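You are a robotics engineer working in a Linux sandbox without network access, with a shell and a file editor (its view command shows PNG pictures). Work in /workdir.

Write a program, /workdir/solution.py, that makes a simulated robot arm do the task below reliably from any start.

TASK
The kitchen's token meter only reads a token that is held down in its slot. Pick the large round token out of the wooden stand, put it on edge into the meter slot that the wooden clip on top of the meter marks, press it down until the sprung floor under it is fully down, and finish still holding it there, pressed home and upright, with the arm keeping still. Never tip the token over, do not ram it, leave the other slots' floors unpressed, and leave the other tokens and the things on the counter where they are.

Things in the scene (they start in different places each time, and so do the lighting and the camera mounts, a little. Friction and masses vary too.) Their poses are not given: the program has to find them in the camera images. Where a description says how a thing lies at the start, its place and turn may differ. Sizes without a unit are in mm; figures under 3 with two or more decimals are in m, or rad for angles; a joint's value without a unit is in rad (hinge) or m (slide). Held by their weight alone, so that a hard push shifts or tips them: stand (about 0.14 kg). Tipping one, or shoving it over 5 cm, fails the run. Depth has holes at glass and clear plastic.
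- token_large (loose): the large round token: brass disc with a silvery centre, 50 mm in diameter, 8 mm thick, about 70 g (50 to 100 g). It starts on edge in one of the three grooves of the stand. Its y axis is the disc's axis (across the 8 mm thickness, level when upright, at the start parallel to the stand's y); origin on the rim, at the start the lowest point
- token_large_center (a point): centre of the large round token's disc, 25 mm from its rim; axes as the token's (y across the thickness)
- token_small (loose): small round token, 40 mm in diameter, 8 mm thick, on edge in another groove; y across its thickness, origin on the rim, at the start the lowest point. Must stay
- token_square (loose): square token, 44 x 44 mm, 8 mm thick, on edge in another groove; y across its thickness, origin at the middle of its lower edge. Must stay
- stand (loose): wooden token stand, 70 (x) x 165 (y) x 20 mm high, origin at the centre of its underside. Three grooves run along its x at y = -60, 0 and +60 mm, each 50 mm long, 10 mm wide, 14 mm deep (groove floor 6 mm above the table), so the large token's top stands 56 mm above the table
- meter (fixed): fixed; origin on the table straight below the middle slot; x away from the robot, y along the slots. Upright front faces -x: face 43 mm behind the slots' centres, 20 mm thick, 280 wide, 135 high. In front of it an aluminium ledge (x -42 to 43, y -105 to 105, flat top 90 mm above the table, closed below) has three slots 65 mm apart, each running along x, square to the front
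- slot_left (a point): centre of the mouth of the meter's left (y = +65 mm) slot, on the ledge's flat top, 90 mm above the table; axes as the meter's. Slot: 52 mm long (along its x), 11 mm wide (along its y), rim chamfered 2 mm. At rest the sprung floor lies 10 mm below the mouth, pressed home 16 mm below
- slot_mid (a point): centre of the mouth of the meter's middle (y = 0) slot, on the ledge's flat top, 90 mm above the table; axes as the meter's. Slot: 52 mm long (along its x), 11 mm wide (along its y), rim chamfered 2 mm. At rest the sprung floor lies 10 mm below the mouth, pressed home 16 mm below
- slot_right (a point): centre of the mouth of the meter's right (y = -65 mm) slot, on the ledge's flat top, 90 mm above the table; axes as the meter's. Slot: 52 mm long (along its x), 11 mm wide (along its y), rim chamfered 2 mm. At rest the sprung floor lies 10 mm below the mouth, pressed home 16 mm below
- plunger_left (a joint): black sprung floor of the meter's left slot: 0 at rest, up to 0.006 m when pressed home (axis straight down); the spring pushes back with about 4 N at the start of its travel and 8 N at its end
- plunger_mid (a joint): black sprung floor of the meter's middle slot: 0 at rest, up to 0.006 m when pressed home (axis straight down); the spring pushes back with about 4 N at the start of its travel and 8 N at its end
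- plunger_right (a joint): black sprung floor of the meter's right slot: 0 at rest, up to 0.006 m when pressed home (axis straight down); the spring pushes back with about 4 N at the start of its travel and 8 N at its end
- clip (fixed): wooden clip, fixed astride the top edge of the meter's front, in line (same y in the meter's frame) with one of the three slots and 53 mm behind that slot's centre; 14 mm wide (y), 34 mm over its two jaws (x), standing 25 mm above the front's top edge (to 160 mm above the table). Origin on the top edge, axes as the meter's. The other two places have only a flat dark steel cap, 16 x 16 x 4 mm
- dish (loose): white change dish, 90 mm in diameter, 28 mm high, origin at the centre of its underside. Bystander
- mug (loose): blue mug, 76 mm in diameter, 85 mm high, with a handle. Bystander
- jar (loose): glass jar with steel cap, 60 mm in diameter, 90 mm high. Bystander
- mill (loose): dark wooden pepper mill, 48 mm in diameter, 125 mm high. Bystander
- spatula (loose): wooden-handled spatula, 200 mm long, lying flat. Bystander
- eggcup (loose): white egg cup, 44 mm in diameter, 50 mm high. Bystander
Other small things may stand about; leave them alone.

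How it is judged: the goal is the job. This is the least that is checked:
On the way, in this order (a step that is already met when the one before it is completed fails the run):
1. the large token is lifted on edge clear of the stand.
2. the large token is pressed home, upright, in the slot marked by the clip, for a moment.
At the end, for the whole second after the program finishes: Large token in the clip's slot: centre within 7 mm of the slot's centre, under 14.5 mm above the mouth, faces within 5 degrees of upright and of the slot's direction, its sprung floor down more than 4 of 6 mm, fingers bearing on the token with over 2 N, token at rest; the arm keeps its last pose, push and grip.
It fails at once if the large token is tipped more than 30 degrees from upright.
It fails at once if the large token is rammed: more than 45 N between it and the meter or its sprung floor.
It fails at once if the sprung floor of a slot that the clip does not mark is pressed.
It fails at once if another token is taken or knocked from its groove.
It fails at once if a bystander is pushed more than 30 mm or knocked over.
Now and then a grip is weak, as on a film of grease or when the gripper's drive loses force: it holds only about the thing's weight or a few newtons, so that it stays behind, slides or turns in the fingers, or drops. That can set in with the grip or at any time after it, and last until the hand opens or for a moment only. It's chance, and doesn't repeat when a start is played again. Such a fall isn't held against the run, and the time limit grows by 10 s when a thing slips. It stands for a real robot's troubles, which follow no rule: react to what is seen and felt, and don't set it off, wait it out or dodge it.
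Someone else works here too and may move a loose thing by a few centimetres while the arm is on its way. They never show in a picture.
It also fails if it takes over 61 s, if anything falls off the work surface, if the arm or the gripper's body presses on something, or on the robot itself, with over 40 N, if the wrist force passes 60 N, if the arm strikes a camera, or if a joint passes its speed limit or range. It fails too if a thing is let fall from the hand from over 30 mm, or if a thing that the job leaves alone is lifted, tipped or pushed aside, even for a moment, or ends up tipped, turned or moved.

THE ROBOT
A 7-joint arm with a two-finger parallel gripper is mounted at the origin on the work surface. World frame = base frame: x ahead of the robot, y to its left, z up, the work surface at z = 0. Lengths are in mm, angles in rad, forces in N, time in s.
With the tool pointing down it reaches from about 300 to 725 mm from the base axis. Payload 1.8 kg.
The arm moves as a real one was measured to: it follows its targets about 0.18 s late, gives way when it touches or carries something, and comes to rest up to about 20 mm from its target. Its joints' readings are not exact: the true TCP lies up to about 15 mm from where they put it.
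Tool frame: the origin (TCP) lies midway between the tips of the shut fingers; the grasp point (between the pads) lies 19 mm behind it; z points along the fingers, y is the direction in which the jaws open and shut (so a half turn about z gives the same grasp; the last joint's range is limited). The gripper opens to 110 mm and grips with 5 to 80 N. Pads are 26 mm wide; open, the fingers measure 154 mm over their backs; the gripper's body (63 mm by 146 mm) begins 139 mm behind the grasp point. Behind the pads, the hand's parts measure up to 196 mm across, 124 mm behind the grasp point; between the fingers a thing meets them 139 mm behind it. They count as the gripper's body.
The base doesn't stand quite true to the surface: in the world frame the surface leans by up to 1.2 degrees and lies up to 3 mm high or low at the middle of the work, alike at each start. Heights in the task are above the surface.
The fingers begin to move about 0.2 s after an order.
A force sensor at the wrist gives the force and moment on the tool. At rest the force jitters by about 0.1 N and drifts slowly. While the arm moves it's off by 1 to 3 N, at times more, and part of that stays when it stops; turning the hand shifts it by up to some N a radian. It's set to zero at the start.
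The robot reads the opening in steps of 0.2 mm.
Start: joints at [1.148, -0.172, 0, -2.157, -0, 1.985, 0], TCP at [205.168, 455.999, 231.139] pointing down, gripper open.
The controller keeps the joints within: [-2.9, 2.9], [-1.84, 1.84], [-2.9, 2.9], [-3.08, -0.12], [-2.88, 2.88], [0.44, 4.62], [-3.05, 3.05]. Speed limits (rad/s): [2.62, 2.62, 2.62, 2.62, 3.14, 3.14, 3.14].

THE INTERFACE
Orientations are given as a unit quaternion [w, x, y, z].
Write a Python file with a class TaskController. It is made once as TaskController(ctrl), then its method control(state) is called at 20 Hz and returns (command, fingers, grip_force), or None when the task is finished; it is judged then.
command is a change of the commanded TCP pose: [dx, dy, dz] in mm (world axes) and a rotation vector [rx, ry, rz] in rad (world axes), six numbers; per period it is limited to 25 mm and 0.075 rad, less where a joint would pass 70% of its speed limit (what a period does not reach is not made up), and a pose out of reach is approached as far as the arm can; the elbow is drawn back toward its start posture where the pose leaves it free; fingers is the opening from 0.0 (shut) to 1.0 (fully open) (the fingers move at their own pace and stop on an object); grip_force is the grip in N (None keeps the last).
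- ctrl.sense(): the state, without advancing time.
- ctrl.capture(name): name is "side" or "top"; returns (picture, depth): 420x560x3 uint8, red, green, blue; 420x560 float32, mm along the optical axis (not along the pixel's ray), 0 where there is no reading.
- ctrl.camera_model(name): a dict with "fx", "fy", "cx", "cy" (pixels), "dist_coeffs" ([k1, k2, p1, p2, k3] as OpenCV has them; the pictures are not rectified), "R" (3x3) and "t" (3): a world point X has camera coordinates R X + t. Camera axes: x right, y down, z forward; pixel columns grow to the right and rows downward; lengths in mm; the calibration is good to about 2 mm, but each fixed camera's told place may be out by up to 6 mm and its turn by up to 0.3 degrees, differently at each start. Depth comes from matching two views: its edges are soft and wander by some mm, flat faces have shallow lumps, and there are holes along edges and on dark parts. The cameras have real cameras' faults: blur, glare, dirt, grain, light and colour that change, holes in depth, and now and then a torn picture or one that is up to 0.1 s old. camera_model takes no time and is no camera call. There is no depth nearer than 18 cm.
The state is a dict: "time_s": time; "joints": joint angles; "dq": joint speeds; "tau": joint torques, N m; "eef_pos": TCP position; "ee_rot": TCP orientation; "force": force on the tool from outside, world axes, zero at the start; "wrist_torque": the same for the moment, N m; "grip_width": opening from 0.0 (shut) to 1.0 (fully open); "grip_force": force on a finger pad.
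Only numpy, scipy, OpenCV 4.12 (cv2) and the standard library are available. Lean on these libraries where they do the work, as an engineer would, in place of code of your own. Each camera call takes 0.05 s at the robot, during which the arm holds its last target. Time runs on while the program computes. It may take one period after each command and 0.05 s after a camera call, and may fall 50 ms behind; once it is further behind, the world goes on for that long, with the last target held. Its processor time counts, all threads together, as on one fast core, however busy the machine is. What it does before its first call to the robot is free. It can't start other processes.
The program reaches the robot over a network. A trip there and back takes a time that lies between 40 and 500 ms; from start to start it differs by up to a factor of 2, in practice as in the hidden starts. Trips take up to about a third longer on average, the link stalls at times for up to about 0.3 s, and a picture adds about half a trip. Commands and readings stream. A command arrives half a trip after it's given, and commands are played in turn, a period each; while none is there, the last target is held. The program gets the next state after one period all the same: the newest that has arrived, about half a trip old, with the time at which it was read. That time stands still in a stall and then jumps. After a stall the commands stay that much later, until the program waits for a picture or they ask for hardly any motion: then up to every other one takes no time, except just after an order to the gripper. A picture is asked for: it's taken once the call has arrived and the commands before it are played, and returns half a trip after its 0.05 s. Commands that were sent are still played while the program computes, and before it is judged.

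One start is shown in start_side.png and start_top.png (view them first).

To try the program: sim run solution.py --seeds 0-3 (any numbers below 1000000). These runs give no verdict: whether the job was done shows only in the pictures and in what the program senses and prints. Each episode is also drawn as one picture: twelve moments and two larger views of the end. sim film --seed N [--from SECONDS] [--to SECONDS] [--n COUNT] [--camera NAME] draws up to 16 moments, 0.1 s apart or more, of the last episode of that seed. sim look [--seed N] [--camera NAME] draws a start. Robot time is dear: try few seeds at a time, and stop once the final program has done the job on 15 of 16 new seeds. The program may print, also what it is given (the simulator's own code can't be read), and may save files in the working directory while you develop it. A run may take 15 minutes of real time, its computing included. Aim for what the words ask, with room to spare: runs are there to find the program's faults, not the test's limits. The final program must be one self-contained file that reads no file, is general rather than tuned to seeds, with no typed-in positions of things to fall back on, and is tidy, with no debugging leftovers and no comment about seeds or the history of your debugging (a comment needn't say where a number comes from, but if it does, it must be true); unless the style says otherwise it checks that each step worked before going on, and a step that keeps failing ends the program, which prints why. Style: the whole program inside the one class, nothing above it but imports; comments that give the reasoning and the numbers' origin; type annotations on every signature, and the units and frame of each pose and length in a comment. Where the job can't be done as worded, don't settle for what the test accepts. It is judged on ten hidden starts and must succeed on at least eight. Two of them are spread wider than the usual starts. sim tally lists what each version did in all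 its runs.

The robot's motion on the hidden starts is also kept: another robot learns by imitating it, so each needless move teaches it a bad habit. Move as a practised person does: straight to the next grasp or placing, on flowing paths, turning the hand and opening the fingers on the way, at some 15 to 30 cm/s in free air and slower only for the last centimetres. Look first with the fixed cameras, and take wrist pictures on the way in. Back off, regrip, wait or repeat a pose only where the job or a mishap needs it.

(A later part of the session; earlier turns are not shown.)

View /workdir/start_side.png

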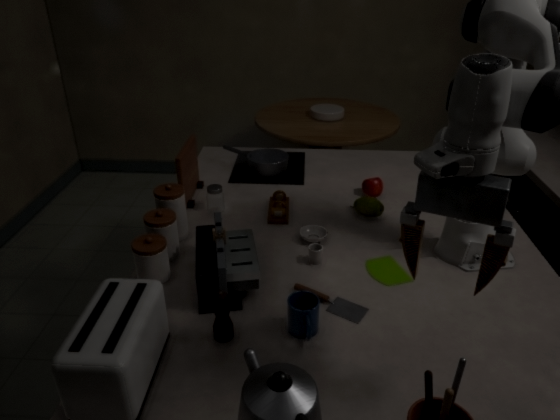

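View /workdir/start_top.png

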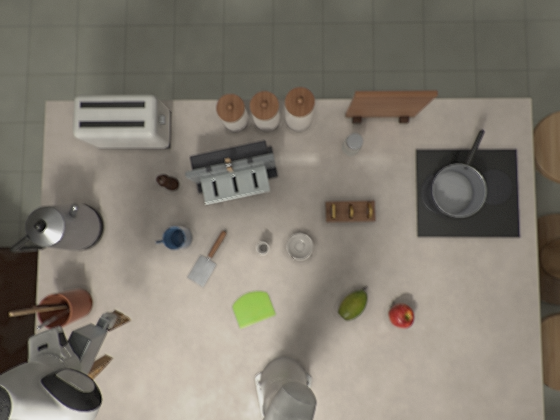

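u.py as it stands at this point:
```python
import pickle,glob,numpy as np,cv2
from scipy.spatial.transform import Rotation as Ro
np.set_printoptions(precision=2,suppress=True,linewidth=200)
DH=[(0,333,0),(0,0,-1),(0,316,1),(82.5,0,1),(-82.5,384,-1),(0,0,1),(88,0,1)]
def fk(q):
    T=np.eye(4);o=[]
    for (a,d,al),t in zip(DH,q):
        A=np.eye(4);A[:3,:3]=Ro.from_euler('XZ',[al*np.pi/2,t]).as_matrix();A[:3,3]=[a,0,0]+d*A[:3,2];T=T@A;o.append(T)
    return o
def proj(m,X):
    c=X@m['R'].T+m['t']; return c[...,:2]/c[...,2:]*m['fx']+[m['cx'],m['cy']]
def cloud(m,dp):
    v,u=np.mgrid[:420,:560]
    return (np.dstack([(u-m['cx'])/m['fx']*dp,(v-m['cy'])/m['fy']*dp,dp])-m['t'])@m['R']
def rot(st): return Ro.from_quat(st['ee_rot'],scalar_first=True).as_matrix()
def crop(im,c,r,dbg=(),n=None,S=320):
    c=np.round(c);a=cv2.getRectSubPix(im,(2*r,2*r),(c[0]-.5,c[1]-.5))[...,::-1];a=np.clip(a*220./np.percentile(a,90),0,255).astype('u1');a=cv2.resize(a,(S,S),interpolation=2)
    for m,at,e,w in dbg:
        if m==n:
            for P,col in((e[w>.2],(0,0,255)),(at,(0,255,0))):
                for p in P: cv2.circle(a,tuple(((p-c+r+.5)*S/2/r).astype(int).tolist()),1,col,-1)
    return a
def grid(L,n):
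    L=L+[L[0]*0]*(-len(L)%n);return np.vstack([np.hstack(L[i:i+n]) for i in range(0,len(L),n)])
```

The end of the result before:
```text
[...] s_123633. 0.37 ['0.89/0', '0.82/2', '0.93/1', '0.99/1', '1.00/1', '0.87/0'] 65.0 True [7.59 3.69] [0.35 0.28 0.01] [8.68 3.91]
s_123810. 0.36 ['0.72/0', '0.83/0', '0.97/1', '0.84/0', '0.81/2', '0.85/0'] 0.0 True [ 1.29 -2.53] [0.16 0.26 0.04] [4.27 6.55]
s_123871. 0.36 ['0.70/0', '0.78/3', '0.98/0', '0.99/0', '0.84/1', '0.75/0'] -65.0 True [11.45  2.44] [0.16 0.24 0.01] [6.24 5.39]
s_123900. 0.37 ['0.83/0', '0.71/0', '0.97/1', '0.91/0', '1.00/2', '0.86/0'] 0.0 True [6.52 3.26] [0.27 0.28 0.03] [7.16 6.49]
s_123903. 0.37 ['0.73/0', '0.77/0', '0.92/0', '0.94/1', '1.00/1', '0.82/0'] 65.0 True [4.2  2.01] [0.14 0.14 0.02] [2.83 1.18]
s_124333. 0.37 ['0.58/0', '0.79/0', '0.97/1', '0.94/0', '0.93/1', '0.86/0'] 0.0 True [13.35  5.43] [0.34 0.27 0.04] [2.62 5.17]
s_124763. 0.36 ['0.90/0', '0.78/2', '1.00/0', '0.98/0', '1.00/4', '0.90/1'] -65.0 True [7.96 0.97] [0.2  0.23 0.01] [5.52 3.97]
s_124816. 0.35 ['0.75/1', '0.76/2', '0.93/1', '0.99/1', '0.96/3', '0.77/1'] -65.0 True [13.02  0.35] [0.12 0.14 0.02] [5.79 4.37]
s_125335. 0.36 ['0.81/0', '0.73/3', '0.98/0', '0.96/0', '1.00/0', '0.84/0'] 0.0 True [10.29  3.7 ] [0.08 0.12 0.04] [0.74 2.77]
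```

```bash
cd /workdir; cat > wrap.txt <<'E'

import pickle
np.set_printoptions(precision=1,suppress=True,linewidth=200)
Base=TaskController
class TaskController(Base):
    def __init__(s,c):
        super().__init__(c);s.log=[];s.fits=[];s.shots=[];s.phase='';s.q=[]
    def control(s,st):
        r=super().control(st)
        if s.plan:s.log.append(dict(st=st,pose=s._pose(),plan=s.plan[-1].copy(),cmd=r,phase=s.phase,h=s._token_height()))
        if r is None:
            k=int(abs(s.models['top']['t'][2])*100);s.say('end id %d'%k)
            pickle.dump(dict(log=s.log,fits=s.fits,shots=s.shots,models=s.models,x=s.x,slot=s.slot,groove=s.groove),open('data/r_%d.pkl'%k,'wb'))
        return r
    def say(s,n):
        s.phase=n;T=s._token(s.state,s.x);near=np.linalg.norm(T[:2,3]-s._at_slot(0)[:2])<60
        F=np.linalg.inv(s._meter(s.x) if near else s._stand(s.x))@T
        print('%.1f'%s.state['time_s'],n,F[:3,3]-[0,s.slot if near else s.groove,0],np.degrees(Rotation.from_matrix(F[:3,:3]@s.DOWN).as_rotvec()),'F',s.state['force'],'w%.1f g%.0f'%(s.state['grip_width']*110,s.state['grip_force']),s.x[s.HELD],*s.q);s.q=[]
    def _capture(s):
        v=super()._capture();s.shots.append({n:(a.astype('u1'),b,c) for n,(a,b,c) in v.items()});return v
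    def _fit(s,*a):
        s.dbg=None;r=super()._fit(*a);s.fits.append((len(s.shots)-1,s.dbg));s.q.append('%.2f/%d%s'%(s.quality,s.surprise,'' if r else '!'));return r
    def _grasp(s):s.say('grasp');return (yield from super()._grasp())
    def _close(s):s.say('close');return (yield from super()._close())
    def _carry(s):s.say('carry');return (yield from super()._carry())
    def _press(s,*a):
        s.say('press');g=super()._press(*a);seen=False
        while True:
            try:c=next(g)
            except StopIteration as e:
                if e.value!='home':s.say(e.value)
                return e.value
            if not seen and s._token_height()<116:seen=True;s.say('mouth')
            yield c
E
cat > go.sh <<'E'
cat solution.py wrap.txt > dbg.py; sim run dbg.py --seeds $1 | sed 's/(forces smoothed.*limit)//' | grep -v printed:
E
cat > tr.py <<'E'
from u import *
import sys
np.set_printoptions(precision=1)
d=pickle.load(open('data/r_%s.pkl'%sys.argv[1],'rb'));a,b,n=map(float,sys.argv[2:5]);c=d['log'][0]['pose'].copy()
for i,l in enumerate(d['log']):
    if l['cmd']:c=c+l['cmd'][0]
    st=l['st']
    if a<=st['time_s']<=b and i%n==0:print('%.2f'%st['time_s'],l['phase'],l['plan'][:3],'e',(l['pose']-l['plan'])*[1,1,1,57,57,57],'b',(c-l['plan'])[:3],'h%.1f'%l['h'],st['force'],'%.1f %.0f'%(st['grip_width']*110,st['grip_force']))
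E
bash go.sh 0-2
```

```text
seed 0: ran (36.13 s, 0.47 s of it while the program computed)
  peaks : {'wrist_N': 12.45, 'joint_speed': 0.17}
    5.9 grasp [-8.5 13.1 81.2] [-0.5  0.2  0.4] F [ 0.6 -0.7  0.3] w36.1 g0 [0. 0.] 0.77/0 0.73/3 1.00/0 1.00/0 1.00/1 0.74/0 0.82/1 0.96/1 1.00/0
    10.2 close [ 0.8  1.1 29.9] [0.3 0.1 0.2] F [ 0.3 -0.7  0. ] w36.1 g0 [0. 0.]
    10.8 carry [ 0.1  0.7 30.8] [0.2 0.  0.5] F [ 0.4 -0.6 -0. ] w5.7 g50 [0. 0.]
    14.7 press [  0.2  -4.4 124.5] [-0.2  0.1  0. ] F [ 0.6 -0.6 -0.7] w5.7 g50 [-0.7 -0.3] 0.81/1 0.98/5 0.83/0
    17.9 mouth [  2.4   1.1 115.9] [-0.  -0.1 -0.5] F [ 0.7 -0.3 -0.6] w5.7 g50 [-0.7 -0.3]
    18.2 blocked [  3.7   1.8 113.4] [ 0.  -0.2 -0.5] F [-0.9 -1.   5.8] w5.7 g50 [-0.7 -0.3]
    The token did not go home; renewing the grip in the slot.
    22.4 close [ -1.   -0.6 106.1] [-0.  0. -0.] F [ 0.7 -0.4  0.3] w13.9 g0 [0. 0.] 0.82/0 0.94/0 0.53/0
    23.0 press [ -0.1  -0.4 108.5] [ 0.  0. -0.] F [ 0.2 -0.1 -0.6] w5.7 g50 [ 0.9 -3.1] 0.84/0 0.96/0 0.41/0
    23.0 mouth [ -0.1  -0.4 108.5] [ 0.  0. -0.] F [ 0.2 -0.1 -0.6] w5.7 g50 [ 0.9 -3.1]
    25.8 slid [ 0.7  0.3 94.5] [ 0.2 -0.4  0. ] F [-1.  -0.7  6.5] w5.7 g50 [ 0.9 -3.1]
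    The token did not go home; renewing the grip in the slot.
    29.6 close [  0.3   0.3 104.1] [-0.   0.1  0. ] F [ 0.2 -0.3  0. ] w13.9 g0 [0. 0.] 0.83/0 0.96/0 0.29/0!
    30.4 press [  2.4   0.3 108. ] [-0.   0.1 -0. ] F [ 0.5 -0.6  0.2] w5.7 g50 [ 1.5 -2.5] 0.87/0 0.96/0 0.56/0
    30.4 mouth [  2.4   0.3 108. ] [-0.   0.1 -0. ] F [ 0.5 -0.6  0.2] w5.7 g50 [ 1.5 -2.5]
    The token is held pressed home.
    34.6 end id 120187 [  0.9   0.1 101.5] [-0.   0.1  0. ] F [-1.4 -0.9 12.6] w5.7 g50 [ 1.5 -2.5]
seed 1: ran (22.9 s, 0.46 s of it while the program computed)
  peaks : {'wrist_N': 13.07, 'joint_speed': 0.2}
    6.9 grasp [ 3.5  7.6 80.6] [ 0.4 -0.5  1.1] F [-0.6  0.2 -0.1] w36.1 g0 [0. 0.] 0.71/0 0.64/0 0.93/0 0.99/1 0.93/2 0.79/0 0.83/0 0.69/1 0.97/1
    11.1 close [ 0.6 -0.7 30.2] [ 0.  0. -0.] F [-0.3 -0.   0.2] w36.1 g0 [0. 0.]
    11.6 carry [ 0.2  0.  30.8] [ 0. -0.  0.] F [-0.1 -0.1 -0. ] w5.7 g50 [0. 0.]
    16.0 press [ -1.8  -2.8 126.1] [-0.1  0.1 -0.2] F [-0.2 -0.5 -0.7] w5.7 g50 [-0.3  0.5] 0.76/0 0.90/0 0.89/0
    18.1 mouth [  2.9  -0.8 115.8] [-0.2 -0.1  0. ] F [-0.3  0.2 -0.4] w5.7 g50 [-0.3  0.5]
    The token is held pressed home.
    21.4 end id 121876 [ 1.5 -0.5 97.8] [-0.5 -0.3  0.2] F [-4.8 -0.7 12.3] w5.7 g50 [-0.3  0.5]
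seed 2: ran (22.86 s, 0.37 s of it while the program computed)
  peaks : {'wrist_N': 13.69, 'joint_speed': 0.2}
    6.9 grasp [ 6.2  8.4 82.2] [ 0.3 -0.4 -0. ] F [ 0.2 -0.2  0.6] w36.1 g0 [0. 0.] 0.66/0 0.78/1 0.87/2 0.99/2 0.82/2 0.79/3 0.81/1 0.71/0 0.84/1
    10.7 close [ 0.8 -0.6 29.9] [0. 0. 0.] F [-0.2 -0.  -0.2] w36.1 g0 [0. 0.]
    11.3 carry [-0.1 -0.1 31.1] [ 0. -0.  0.] F [-0.2 -0.1  0.5] w5.7 g50 [0. 0.]
    15.3 press [ -1.3   0.3 127.8] [-0.4 -0.1 -0. ] F [-0.4 -0.1 -0.8] w5.7 g50 [-0.   0.6] 0.85/0 1.00/0 0.67/0
    18.4 mouth [  3.    0.9 115.6] [ 0.  -0.1 -0.1] F [-0.   0.1 -0.2] w5.7 g50 [-0.   0.6]
    The token is held pressed home.
    21.3 end id 122578 [ 2.8  0.7 98.4] [ 0.1 -0.4  0. ] F [-3.9 -0.5 13. ] w5.7 g50 [-0.   0.6]
seed 0 drawn, picture: /workdir/pics/film_33_0.png
seed 1 drawn, picture: /workdir/pics/film_33_1.png
seed 2 drawn, picture: /workdir/pics/film_33_2.png
3 run
```

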